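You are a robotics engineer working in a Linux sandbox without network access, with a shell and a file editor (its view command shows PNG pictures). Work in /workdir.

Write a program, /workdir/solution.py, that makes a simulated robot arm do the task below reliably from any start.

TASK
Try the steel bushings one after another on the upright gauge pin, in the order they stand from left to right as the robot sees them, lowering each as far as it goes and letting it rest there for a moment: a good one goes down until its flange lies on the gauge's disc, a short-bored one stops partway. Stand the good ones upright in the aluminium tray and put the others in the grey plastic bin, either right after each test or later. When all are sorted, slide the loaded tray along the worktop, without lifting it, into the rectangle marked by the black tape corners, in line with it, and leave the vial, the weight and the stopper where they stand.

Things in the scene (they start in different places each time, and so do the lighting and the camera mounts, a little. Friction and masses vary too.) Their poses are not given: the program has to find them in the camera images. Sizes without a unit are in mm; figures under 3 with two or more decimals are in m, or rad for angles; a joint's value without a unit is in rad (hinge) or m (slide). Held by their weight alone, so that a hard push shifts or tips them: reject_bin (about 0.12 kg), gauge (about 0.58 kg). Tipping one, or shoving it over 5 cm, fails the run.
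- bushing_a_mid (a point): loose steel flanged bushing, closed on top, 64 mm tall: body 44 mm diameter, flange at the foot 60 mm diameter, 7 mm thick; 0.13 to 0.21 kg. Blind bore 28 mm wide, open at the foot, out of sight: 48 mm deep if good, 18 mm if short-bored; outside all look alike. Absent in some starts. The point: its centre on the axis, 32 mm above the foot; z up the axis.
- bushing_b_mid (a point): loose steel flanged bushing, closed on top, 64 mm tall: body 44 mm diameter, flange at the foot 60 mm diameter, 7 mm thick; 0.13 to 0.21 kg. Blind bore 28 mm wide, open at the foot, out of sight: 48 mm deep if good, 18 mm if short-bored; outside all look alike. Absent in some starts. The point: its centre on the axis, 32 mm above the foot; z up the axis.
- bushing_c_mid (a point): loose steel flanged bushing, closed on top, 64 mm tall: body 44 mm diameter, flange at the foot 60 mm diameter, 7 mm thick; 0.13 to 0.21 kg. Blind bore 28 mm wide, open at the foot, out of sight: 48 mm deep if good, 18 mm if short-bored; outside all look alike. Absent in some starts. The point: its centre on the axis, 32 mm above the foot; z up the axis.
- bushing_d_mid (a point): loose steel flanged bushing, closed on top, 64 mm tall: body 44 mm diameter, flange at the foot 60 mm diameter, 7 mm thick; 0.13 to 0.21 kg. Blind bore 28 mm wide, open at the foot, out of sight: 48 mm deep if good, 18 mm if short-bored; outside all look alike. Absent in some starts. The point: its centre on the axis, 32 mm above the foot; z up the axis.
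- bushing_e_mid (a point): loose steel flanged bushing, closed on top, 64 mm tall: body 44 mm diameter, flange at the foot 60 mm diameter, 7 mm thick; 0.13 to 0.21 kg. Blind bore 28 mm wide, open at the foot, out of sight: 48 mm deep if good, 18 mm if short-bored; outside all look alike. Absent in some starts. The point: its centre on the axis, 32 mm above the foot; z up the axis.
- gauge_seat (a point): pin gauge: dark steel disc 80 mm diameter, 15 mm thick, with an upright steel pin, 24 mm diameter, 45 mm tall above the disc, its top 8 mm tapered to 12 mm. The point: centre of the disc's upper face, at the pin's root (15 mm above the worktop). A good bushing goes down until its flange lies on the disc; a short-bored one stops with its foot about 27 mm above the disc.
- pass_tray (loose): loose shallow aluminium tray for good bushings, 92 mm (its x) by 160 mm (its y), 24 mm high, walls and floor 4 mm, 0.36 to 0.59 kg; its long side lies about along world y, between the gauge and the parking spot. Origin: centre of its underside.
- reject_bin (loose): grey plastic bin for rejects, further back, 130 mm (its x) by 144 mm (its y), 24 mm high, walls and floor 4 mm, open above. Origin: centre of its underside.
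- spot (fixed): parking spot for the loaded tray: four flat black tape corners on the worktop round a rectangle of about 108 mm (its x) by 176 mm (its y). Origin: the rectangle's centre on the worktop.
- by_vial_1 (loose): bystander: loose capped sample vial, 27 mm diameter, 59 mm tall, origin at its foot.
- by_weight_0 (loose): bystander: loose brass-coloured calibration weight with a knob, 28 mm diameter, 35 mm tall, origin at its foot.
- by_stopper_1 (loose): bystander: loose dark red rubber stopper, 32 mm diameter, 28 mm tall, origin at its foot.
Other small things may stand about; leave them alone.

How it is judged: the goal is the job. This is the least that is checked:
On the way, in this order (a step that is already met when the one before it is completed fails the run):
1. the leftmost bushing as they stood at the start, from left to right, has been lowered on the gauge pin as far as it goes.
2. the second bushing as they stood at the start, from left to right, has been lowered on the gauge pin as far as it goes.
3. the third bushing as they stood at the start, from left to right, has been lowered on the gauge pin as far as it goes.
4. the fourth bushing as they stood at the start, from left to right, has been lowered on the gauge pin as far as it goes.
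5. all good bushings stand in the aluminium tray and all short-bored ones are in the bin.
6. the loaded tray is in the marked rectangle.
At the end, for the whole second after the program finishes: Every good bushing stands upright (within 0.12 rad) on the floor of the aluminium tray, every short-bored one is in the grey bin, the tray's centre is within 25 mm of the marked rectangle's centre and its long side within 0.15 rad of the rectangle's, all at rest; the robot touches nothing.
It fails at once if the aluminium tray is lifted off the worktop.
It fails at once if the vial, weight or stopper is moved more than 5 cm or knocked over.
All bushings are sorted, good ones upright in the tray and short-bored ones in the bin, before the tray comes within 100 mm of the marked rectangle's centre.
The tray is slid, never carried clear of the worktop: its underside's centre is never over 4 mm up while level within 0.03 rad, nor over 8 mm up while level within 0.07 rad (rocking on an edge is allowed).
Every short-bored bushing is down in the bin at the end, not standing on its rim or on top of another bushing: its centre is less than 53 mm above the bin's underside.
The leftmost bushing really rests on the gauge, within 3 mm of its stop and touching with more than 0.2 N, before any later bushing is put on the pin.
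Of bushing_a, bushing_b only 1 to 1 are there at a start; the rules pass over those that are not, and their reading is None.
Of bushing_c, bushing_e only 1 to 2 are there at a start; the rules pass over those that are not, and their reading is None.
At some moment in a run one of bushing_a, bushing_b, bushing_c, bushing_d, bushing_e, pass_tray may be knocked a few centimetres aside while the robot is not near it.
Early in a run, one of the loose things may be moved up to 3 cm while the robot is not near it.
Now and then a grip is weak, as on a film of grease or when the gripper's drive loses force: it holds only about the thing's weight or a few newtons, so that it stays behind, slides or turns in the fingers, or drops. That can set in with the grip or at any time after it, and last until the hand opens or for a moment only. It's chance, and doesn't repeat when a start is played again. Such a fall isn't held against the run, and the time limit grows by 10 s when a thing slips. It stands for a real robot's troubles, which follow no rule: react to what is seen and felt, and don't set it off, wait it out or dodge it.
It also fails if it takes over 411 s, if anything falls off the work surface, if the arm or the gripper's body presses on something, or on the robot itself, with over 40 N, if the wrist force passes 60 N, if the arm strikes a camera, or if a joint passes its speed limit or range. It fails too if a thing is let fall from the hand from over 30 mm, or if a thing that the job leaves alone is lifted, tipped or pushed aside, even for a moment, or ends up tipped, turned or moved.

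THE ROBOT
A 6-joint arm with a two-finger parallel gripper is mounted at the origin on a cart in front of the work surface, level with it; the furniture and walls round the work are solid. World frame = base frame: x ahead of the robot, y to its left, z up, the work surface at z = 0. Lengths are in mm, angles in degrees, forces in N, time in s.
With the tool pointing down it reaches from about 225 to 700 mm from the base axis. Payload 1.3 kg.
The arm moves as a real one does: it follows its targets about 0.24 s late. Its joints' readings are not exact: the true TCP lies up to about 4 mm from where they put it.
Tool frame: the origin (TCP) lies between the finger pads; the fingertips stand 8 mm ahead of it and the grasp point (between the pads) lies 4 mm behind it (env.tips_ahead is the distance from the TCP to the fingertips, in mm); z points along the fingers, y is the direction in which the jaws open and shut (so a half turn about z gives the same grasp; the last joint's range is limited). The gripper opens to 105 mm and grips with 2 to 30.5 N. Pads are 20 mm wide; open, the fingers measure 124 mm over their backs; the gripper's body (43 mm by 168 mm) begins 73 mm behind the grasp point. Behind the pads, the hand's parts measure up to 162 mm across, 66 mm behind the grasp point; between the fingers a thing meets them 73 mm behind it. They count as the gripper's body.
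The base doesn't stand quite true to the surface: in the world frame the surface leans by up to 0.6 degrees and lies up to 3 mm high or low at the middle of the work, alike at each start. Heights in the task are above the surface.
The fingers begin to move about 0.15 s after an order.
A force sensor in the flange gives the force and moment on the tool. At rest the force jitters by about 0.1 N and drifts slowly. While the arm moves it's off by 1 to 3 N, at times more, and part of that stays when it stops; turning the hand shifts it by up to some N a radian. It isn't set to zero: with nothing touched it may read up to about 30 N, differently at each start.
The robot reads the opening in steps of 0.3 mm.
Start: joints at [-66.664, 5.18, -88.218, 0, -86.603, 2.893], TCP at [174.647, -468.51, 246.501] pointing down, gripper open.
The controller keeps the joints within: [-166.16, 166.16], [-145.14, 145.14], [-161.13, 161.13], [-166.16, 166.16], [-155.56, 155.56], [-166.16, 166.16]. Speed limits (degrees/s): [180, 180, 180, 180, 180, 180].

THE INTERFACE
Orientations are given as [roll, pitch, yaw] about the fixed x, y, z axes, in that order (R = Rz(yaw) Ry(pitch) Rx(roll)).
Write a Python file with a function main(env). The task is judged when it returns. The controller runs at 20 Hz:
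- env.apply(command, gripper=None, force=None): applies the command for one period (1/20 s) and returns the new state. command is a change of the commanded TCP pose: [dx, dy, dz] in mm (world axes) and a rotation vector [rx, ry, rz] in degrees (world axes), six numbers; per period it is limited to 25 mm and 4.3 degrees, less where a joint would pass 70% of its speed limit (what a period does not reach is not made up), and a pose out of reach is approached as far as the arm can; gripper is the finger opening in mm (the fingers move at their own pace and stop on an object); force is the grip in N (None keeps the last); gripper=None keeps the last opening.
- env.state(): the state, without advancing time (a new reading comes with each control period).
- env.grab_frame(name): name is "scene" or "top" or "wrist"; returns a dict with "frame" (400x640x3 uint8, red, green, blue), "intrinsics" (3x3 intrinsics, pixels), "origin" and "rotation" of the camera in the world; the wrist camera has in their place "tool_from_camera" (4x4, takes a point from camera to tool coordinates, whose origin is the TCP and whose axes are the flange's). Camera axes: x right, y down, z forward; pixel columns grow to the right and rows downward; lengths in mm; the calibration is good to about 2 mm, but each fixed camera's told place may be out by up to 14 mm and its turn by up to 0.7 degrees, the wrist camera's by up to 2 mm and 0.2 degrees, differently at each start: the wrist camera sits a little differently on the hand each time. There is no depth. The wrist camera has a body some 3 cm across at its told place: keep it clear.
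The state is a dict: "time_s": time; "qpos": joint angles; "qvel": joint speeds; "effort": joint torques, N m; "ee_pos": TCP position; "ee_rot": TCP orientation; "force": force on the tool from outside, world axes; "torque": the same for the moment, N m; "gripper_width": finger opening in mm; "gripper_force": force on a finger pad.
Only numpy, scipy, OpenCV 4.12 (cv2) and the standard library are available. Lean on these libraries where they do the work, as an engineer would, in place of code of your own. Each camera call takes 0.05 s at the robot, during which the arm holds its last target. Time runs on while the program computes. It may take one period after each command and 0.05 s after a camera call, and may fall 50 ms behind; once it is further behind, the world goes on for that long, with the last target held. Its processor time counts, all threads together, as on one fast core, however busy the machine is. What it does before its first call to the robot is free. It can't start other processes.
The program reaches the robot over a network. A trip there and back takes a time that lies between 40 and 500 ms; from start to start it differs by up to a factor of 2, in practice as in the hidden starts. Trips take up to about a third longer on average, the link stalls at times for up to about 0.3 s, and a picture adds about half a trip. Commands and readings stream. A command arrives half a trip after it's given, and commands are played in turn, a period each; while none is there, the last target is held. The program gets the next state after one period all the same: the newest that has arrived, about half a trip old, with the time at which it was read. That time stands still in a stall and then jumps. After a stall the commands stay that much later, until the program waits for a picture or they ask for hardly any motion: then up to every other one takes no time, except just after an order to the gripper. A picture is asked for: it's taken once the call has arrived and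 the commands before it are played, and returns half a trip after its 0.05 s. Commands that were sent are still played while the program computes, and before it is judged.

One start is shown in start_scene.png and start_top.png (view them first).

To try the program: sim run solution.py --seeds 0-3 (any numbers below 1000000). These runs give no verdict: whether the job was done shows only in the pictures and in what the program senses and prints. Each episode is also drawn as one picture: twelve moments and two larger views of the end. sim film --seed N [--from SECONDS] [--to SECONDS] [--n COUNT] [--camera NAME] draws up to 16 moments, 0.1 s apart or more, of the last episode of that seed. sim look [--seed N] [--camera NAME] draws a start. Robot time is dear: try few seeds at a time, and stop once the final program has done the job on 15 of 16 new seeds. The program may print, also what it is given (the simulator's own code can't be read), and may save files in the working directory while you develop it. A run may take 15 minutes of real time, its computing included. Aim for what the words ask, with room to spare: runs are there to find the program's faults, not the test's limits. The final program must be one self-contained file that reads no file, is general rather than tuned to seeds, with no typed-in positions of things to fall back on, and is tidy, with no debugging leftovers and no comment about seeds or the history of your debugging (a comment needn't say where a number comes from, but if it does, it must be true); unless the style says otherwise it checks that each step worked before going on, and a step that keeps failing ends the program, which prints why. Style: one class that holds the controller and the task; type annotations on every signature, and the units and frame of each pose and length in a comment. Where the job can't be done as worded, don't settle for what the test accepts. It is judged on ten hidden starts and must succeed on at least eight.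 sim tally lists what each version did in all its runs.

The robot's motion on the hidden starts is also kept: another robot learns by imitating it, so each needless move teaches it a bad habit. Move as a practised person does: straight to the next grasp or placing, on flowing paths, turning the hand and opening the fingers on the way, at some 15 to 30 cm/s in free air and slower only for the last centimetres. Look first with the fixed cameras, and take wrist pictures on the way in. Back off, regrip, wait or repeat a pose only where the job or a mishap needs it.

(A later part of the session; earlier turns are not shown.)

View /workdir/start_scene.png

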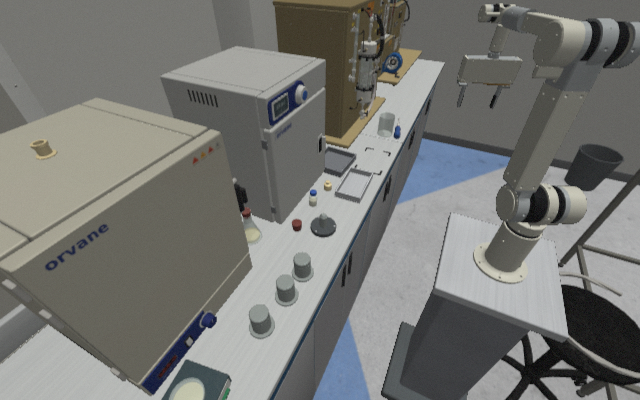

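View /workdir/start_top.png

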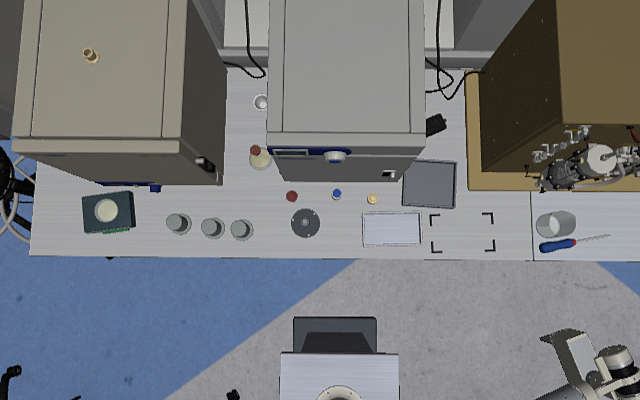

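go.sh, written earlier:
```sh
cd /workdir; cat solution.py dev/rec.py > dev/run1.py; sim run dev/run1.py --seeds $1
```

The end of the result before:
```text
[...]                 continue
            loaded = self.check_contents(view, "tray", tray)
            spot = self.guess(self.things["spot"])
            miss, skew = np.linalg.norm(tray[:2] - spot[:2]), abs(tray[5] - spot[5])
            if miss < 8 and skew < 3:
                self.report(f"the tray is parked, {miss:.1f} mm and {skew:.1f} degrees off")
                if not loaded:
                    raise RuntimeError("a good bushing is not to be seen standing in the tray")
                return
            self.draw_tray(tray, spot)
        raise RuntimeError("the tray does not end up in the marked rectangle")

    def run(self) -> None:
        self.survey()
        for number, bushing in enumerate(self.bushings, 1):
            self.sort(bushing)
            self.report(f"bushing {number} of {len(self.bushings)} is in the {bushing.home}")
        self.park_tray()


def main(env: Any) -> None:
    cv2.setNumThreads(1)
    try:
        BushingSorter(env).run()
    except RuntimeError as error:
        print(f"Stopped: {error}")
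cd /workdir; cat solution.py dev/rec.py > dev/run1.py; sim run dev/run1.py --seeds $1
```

```bash
cd /workdir && bash dev/go.sh 160,117,141,139 2>&1 | tail -90
```

```text
seed 160: ran (90.79 s, 0.64 s of it while the program computed)
  peaks (forces smoothed over 0.04 s; joint_speed as a share of its limit): {'wrist_N': 7.52, 'joint_speed': 0.47}
  printed:
    REC 793
      14.3 s  stopped 27.5 mm above the disc
      21.6 s  bushing 1 of 4 is in the bin
      33.8 s  stopped 26.4 mm above the disc
      33.8 s  it does not sit right in the fingers: taking a fresh grip
      42.1 s  bushing 2 of 4 is in the bin
      48.4 s  the grip has gone slack: taking a fresh one
      57.0 s  stopped 0.3 mm above the disc
      62.2 s  bushing 3 of 4 is in the tray
      71.8 s  stopped 27.0 mm above the disc
      78.2 s  bushing 4 of 4 is in the bin
      89.2 s  the tray is parked, 1.0 mm and 0.2 degrees off
seed 117: ran (95.13 s, 1.23 s of it while the program computed)
  peaks (forces smoothed over 0.04 s; joint_speed as a share of its limit): {'wrist_N': 9.87, 'joint_speed': 0.46}
  printed:
    REC 5282
      16.3 s  stopped 26.6 mm above the disc
      23.8 s  bushing 1 of 4 is in the bin
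      37.0 s  stopped 26.9 mm above the disc
      44.0 s  bushing 2 of 4 is in the bin
      58.0 s  stopped 0.0 mm above the disc
      63.9 s  bushing 3 of 4 is in the tray
      74.9 s  stopped 26.9 mm above the disc
      81.8 s  bushing 4 of 4 is in the bin
      93.3 s  the tray is parked, 2.1 mm and 0.1 degrees off
seed 141: stopped at 84.87 s: the force at the wrist passed 60 N (84.87 s, 0.76 s of it while the program computed)
  peaks (forces smoothed over 0.04 s; joint_speed as a share of its limit): {'wrist_N': 61.22, 'joint_speed': 0.49}
  printed:
    REC 5832
      14.4 s  stopped 26.4 mm above the disc
      21.2 s  bushing 1 of 4 is in the bin
      27.9 s  the grip has gone slack: taking a fresh one
      35.6 s  stopped 27.1 mm above the disc
      42.3 s  bushing 2 of 4 is in the bin
      55.2 s  stopped 0.0 mm above the disc
      60.9 s  bushing 3 of 4 is in the tray
      70.7 s  stopped 26.9 mm above the disc
      77.1 s  bushing 4 of 4 is in the bin
seed 139: ran (78.45 s, 0.49 s of it while the program computed)
  peaks (forces smoothed over 0.04 s; joint_speed as a share of its limit): {'wrist_N': 8.3, 'joint_speed': 0.47}
  printed:
    REC 1679
      16.9 s  stopped 0.5 mm above the disc
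      22.9 s  bushing 1 of 3 is in the tray
      36.1 s  stopped -0.2 mm above the disc
      36.1 s  it does not sit right in the fingers: taking a fresh grip
      46.3 s  bushing 2 of 3 is in the tray
      57.5 s  stopped 27.1 mm above the disc
      64.9 s  bushing 3 of 3 is in the bin
      76.8 s  the tray is parked, 0.8 mm and 0.0 degrees off
seed 117 drawn, picture: /workdir/pics/film_151_117.png
seed 139 drawn, picture: /workdir/pics/film_151_139.png
seed 141 drawn, picture: /workdir/pics/film_151_141.png
seed 160 drawn, picture: /workdir/pics/film_151_160.png
4 run
```

```bash
cd /workdir && sim film --seed 141 --from 79 --to 84.9 --n 12; ls data | grep 5832; cat dev/rec.py; cat dev/show.py
```

View /workdir/pics/film_151_141.png

```text
picture: /workdir/pics/part_0_141.png
r5832.pkl

# ---- development recorder
import pickle as _pk, os as _os, time as _tm
class _Rec:
    def __init__(s, env): s.env=env; s.log=[]; s.pics=[]; s.tips_ahead=env.tips_ahead; s.cmd=np.zeros(3); s.g=None; s.f=None
    def state(s): return s.env.state()
    def apply(s,c,gripper=None,force=None):
        st=s.env.apply(c,gripper,force); s.cmd=s.cmd+np.asarray(c)[:3]
        s.g=gripper if gripper is not None else s.g; s.f=force if force is not None else s.f
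        s.log.append((s.cmd+[174.647,-468.51,246.501],st,s.g,s.f)); return st
    def grab_frame(s,n):
        f=s.env.grab_frame(n); s.pics.append((n,f,s.env.state())); return f
np.set_printoptions(precision=1,suppress=True,linewidth=200)
_main=main
def main(env):
    r=_Rec(env); q=env.state()['force']
    tag='%d'%(abs(q[0]*1000)%100000)
    print('REC',tag)
    try: _main(r)
    finally: _pk.dump((r.log,r.pics),open(f'/workdir/data/r{tag}.pkl','wb'))
import pickle,sys,cv2,numpy as np
np.set_printoptions(precision=1,suppress=True,linewidth=200)
log,pics=pickle.load(open(f'data/r{sys.argv[1]}.pkl','rb'))
if len(sys.argv)>3:
    a,b=map(float,sys.argv[2:4]); k=int(sys.argv[4]) if len(sys.argv)>4 else 1
    for c,s,g,f in [l for l in log if a<=l[1]['time_s']<=b][::k]: print('%.2f'%s['time_s'],c,s['ee_pos'],s['ee_rot'],s['force'],'%.1f %.1f'%(s['gripper_width'],s['gripper_force']),g)
else:
    ims=[]
    for i,(n,f,s) in enumerate(pics):
        im=np.clip(f['frame'][...,::-1]*(1.4 if n=='wrist' else 1),0,255).astype('u1'); im=cv2.resize(im,(480,300),interpolation=cv2.INTER_AREA)
        cv2.putText(im,'%d %.1f'%(i,s['time_s']),(5,20),0,.6,(0,0,255),2); ims.append(im)
    if len(sys.argv)>2: ims=ims[int(sys.argv[2]):]
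    ims=ims[:24]
    while len(ims)%4: ims.append(ims[0]*0)
    cv2.imwrite('pics/a.png',np.vstack([np.hstack(ims[i:i+4]) for i in range(0,len(ims),4)]))
```

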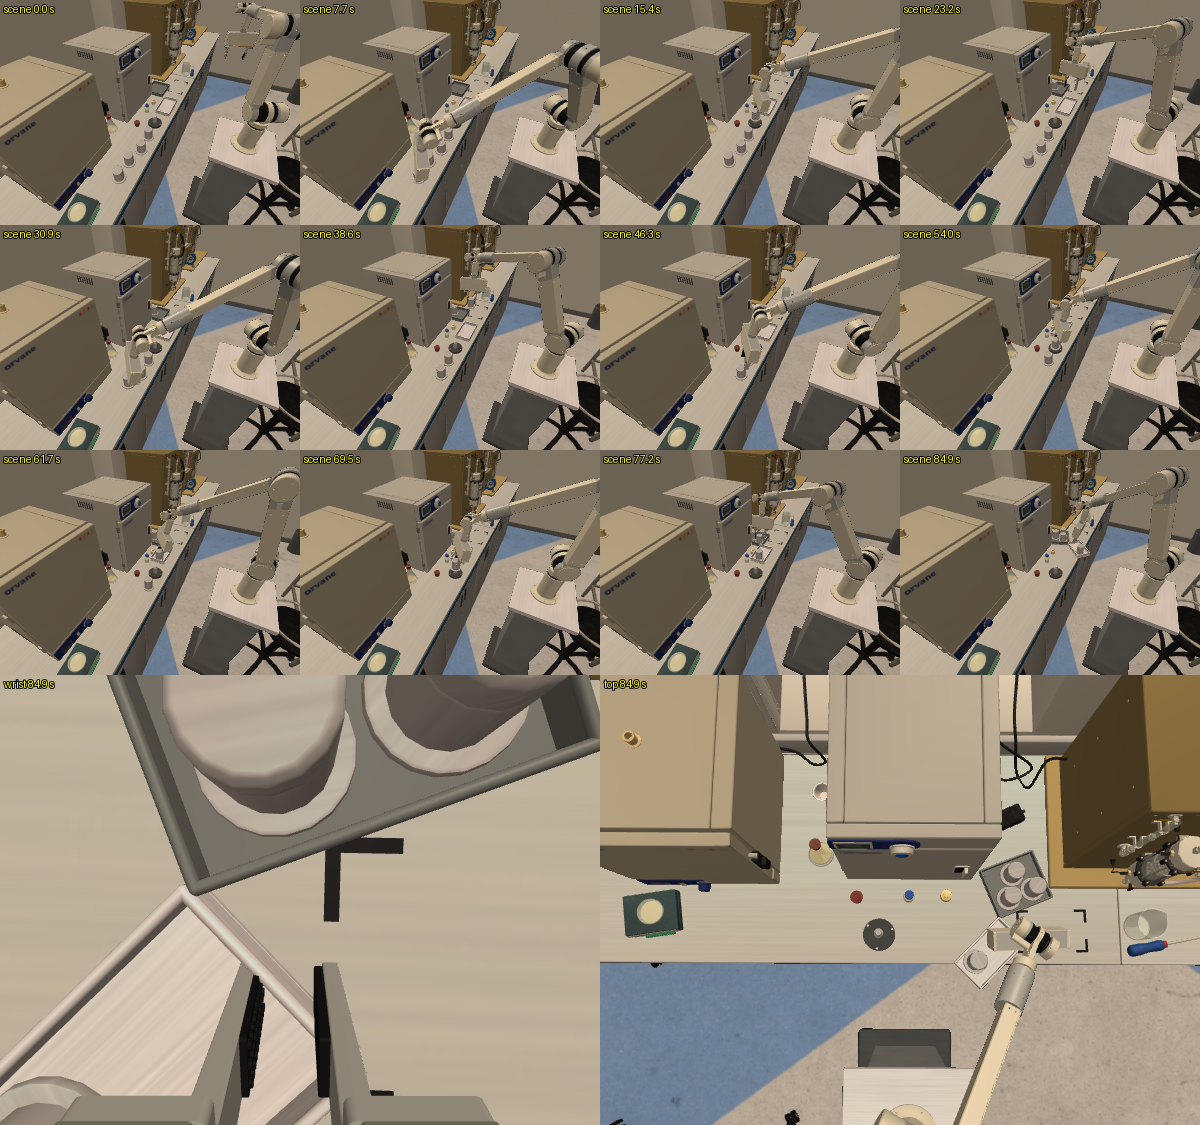

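```bash
cd /workdir && python3 dev/show.py 5832 80 85 2; python3 dev/show.py 5832; cat dev/replay.py
```

View /workdir/pics/part_0_141.png

View /workdir/pics/a.png

```text
80.02 [ 500.2 -182.5  120.3] [ 497.  -189.6  123.8] [179.8 -12.   24.2] [  7.8 -16.   -0.1] 20.0 0.0 20.0
80.12 [ 500.2 -182.5  120.3] [ 498.  -188.5  123.8] [179.8 -12.   17.7] [  6.8 -16.4   0.4] 20.0 0.0 20.0
80.24 [ 500.2 -182.5  120.3] [ 499.4 -187.   123.8] [179.9 -12.    9.9] [  6.6 -16.5  -0.7] 20.0 0.0 20.0
81.01 [ 500.7 -182.3  118.4] [ 500.4 -182.7  121.1] [180.  -12.1   0.2] [  6.  -15.3  -0.4] 20.0 0.0 20.0
81.12 [ 503.1 -181.5  110. ] [ 500.3 -182.6  121. ] [180.  -12.1   0.2] [  6.  -15.6  -0.7] 20.0 0.0 20.0
81.22 [ 506.9 -180.1   95.9] [ 500.3 -182.6  120.9] [180.  -12.1   0.2] [  5.8 -15.5  -0.3] 20.0 0.0 20.0
81.27 [ 509.7 -179.1   82. ] [ 500.3 -182.6  120.9] [180.  -12.1   0.2] [  5.8 -15.6  -0.4] 20.0 0.0 20.0
81.31 [ 510.1 -178.9   71.5] [ 500.3 -182.6  120.9] [180.  -12.1   0.2] [  6.  -15.9  -0.5] 20.0 0.0 20.0
81.49 [ 509.4 -179.2   62.1] [ 500.6 -182.6  120.8] [180.  -12.1   0.3] [  5.7 -15.6  -0.4] 20.0 0.0 20.0
81.58 [ 509.1 -179.3   52.3] [ 501.4 -182.5  120.4] [179.9 -12.3   0.3] [  5.4 -15.3  -0.1] 20.0 0.0 20.0
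81.67 [ 509.1 -179.3   42.3] [ 502.2 -182.1  116.7] [179.9 -12.2   0.2] [  5.7 -15.6   0.2] 20.0 0.0 20.0
81.78 [ 509.1 -179.3   32.3] [ 502.5 -181.7  113.2] [180.  -12.1   0.2] [  6.  -15.1  -0.4] 20.0 0.0 20.0
81.91 [ 509.1 -179.3   23.8] [ 504.9 -181.3  106.5] [179.9 -12.1   0.2] [  5.5 -15.2   0.2] 20.0 0.0 20.0
82.01 [ 509.1 -179.3   20.4] [ 507.  -180.4   96.3] [180.  -12.1   0.1] [  6.4 -15.6  -0.1] 20.0 0.0 20.0
82.10 [ 509.1 -179.3   21.5] [ 508.2 -179.8   85.8] [180.  -12.    0.1] [  6.5 -15.7   0.8] 20.0 0.0 20.0
82.19 [ 509.1 -179.3   23.1] [ 508.8 -179.6   76. ] [179.9 -11.9   0.1] [  7.1 -16.6  -0.3] 20.0 0.0 20.0
82.33 [ 509.1 -179.3   23.3] [ 509.2 -179.5   62. ] [180. -12.  -0.] [  5.8 -16.1  -0.5] 20.0 0.0 0.0
82.43 [ 509.1 -179.3   23.3] [ 509.3 -179.4   52.2] [180. -12.  -0.] [  5.7 -15.5   0.1] 20.0 0.0 0.0
82.53 [ 509.1 -179.3   23.3] [ 509.3 -179.4   42.3] [180. -12.  -0.] [  5.7 -14.3   1.4] 20.0 0.0 0.0
82.62 [ 509.1 -179.3   23.3] [ 509.1 -179.3   33.8] [-180.  -12.    0.] [  6.5 -14.9   0.3] 20.0 0.0 0.0
82.72 [ 509.1 -179.3   23.3] [ 508.9 -179.2   27.1] [-180.   -11.9    0. ] [  6.5 -15.1  -0.2] 20.0 0.0 0.0
82.83 [ 509.1 -179.3   23.3] [ 508.9 -179.2   23.9] [-180.   -11.9    0. ] [  6.  -15.3   0.1] 20.0 0.0 0.0
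82.90 [ 509.1 -179.3   23.3] [ 509.1 -179.2   23.4] [-180.  -12.    0.] [  6.4 -15.3  -0.2] 20.0 0.0 0.0
83.00 [ 509.1 -179.3   23.3] [ 509.3 -179.3   23.5] [180. -12.   0.] [  6.3 -15.2   0.2] 20.0 0.0 0.0
83.10 [ 509.1 -179.3   23.3] [ 509.3 -179.3   23.5] [180. -12.   0.] [  6.4 -15.2  -0. ] 6.4 0.0 0.0
83.17 [ 509.1 -179.3   23.3] [ 509.3 -179.3   23.5] [180. -12.   0.] [  5.8 -14.9   0.4] 3.6 28.0 0.0
83.26 [ 507.5 -180.2   23.3] [ 509.3 -179.3   23.5] [180. -12.   0.] [  5.6 -14.9   0.4] 3.6 28.0 0.0
83.42 [ 500.5 -184.1   23.3] [ 509.3 -179.3   23.5] [180. -12.   0.] [  6.2 -14.9   0.6] 3.6 28.0 0.0
83.53 [ 489.  -191.    23.3] [ 509.3 -179.3   23.5] [180. -12.   0.] [  6.  -15.1   0.4] 3.6 28.0 0.0
83.62 [ 480.6 -201.2   23.3] [ 509.3 -179.3   23.5] [180. -12.   0.] [  6.1 -14.9   0.6] 3.6 28.0 0.0
83.71 [ 479.5 -215.3   23.3] [ 509.3 -179.3   23.5] [180. -12.   0.] [  6.1 -15.1   0.7] 3.6 28.0 0.0
83.78 [ 481.5 -231.5   23.3] [ 509.3 -179.3   23.5] [180. -12.   0.] [  6.4 -15.3   1. ] 3.6 28.0 0.0
83.86 [ 482.5 -246.8   23.3] [ 509.3 -179.3   23.4] [180.  -12.    0.1] [  7.2 -15.8   3.4] 3.6 28.0 0.0
83.97 [ 482.5 -261.4   23.3] [ 507.6 -180.1   23.5] [-180.   -12.1    0.2] [  9.5 -12.8   5. ] 3.6 28.0 0.0
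84.07 [ 482.5 -276.    23.3] [ 501.2 -183.8   23.5] [-180.   -12.1    0.2] [  9.  -12.5   6.2] 3.6 28.0 0.0
84.21 [ 482.5 -290.6   23.3] [ 491.  -194.1   23.6] [-180.   -12.1    0.3] [  7.7 -11.1   7. ] 3.6 28.0 0.0
84.27 [ 482.5 -305.2   23.3] [ 488.2 -200.1   23.6] [-180.   -12.2    0.3] [  8.  -11.    7.9] 3.6 28.0 0.0
84.37 [ 482.5 -319.7   23.3] [ 484.  -211.9   23.7] [-179.9  -12.1    0.3] [  5.9 -10.8   6.6] 3.6 28.0 0.0
84.53 [ 482.5 -334.3   23.3] [ 482.9 -228.6   23.6] [-179.5  -11.8    0.7] [ 1.7  3.4 15.6] 6.1 33.5 0.0
84.60 [ 482.5 -348.9   23.3] [ 482.7 -235.4   23.5] [-179.4  -11.7    0.8] [-0.9  6.6 19.1] 8.1 40.2 0.0
import pickle,sys; sys.path.insert(0,'.')
from solution import *
import solution
np.set_printoptions(precision=1,suppress=True,linewidth=200)
class Fake:
    def __init__(s,f,st): s.f=f; s.st=st
    def state(s): return s.st
    def apply(s,*a): return s.st
    def grab_frame(s,n): return s.f
def robot(p):
    r=BushingSorter(Fake(p[1],p[2])); r.lean=-p[2]['ee_rot'][1]; return r
if __name__=='__main__':
  for tag in sys.argv[1:]:
    log,pics=pickle.load(open(f'data/r{tag}.pkl','rb'))
    r0=robot(pics[0]); r0.survey()
    for i,p in enumerate(pics):
        if p[0]!='wrist': continue
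        r=robot(p); v=r.look(); st=p[2]; out=f"{i} t={st['time_s']:.1f} tcp={st['ee_pos']} qv={abs(st['qvel']).max():.1f} "
        if 41<st['gripper_width']<46:
            r.held=np.array([0,0,35.]); h=r.in_hand(v); out+=f'held {r.held} {None if h is None else h[4]:.1f} '
        else:
            out+=' '.join(f'b{f.pose[:3]} {f.match:.2f}' for f in find(v,'bushing',upright(*st['ee_pos'][:2]),(60,60),3))
        for k,t in r0.things.items():
            for f in find(v,k,t.pose if k!='tray' or i<len(pics)-1 else r0.things['spot'].pose,(40,40)):
                if f.seen>.4: out+=f' | {k} {f.pose[[0,1,2,5]]} s{f.seen:.2f} m{f.match:.2f}'
        print(out)
```

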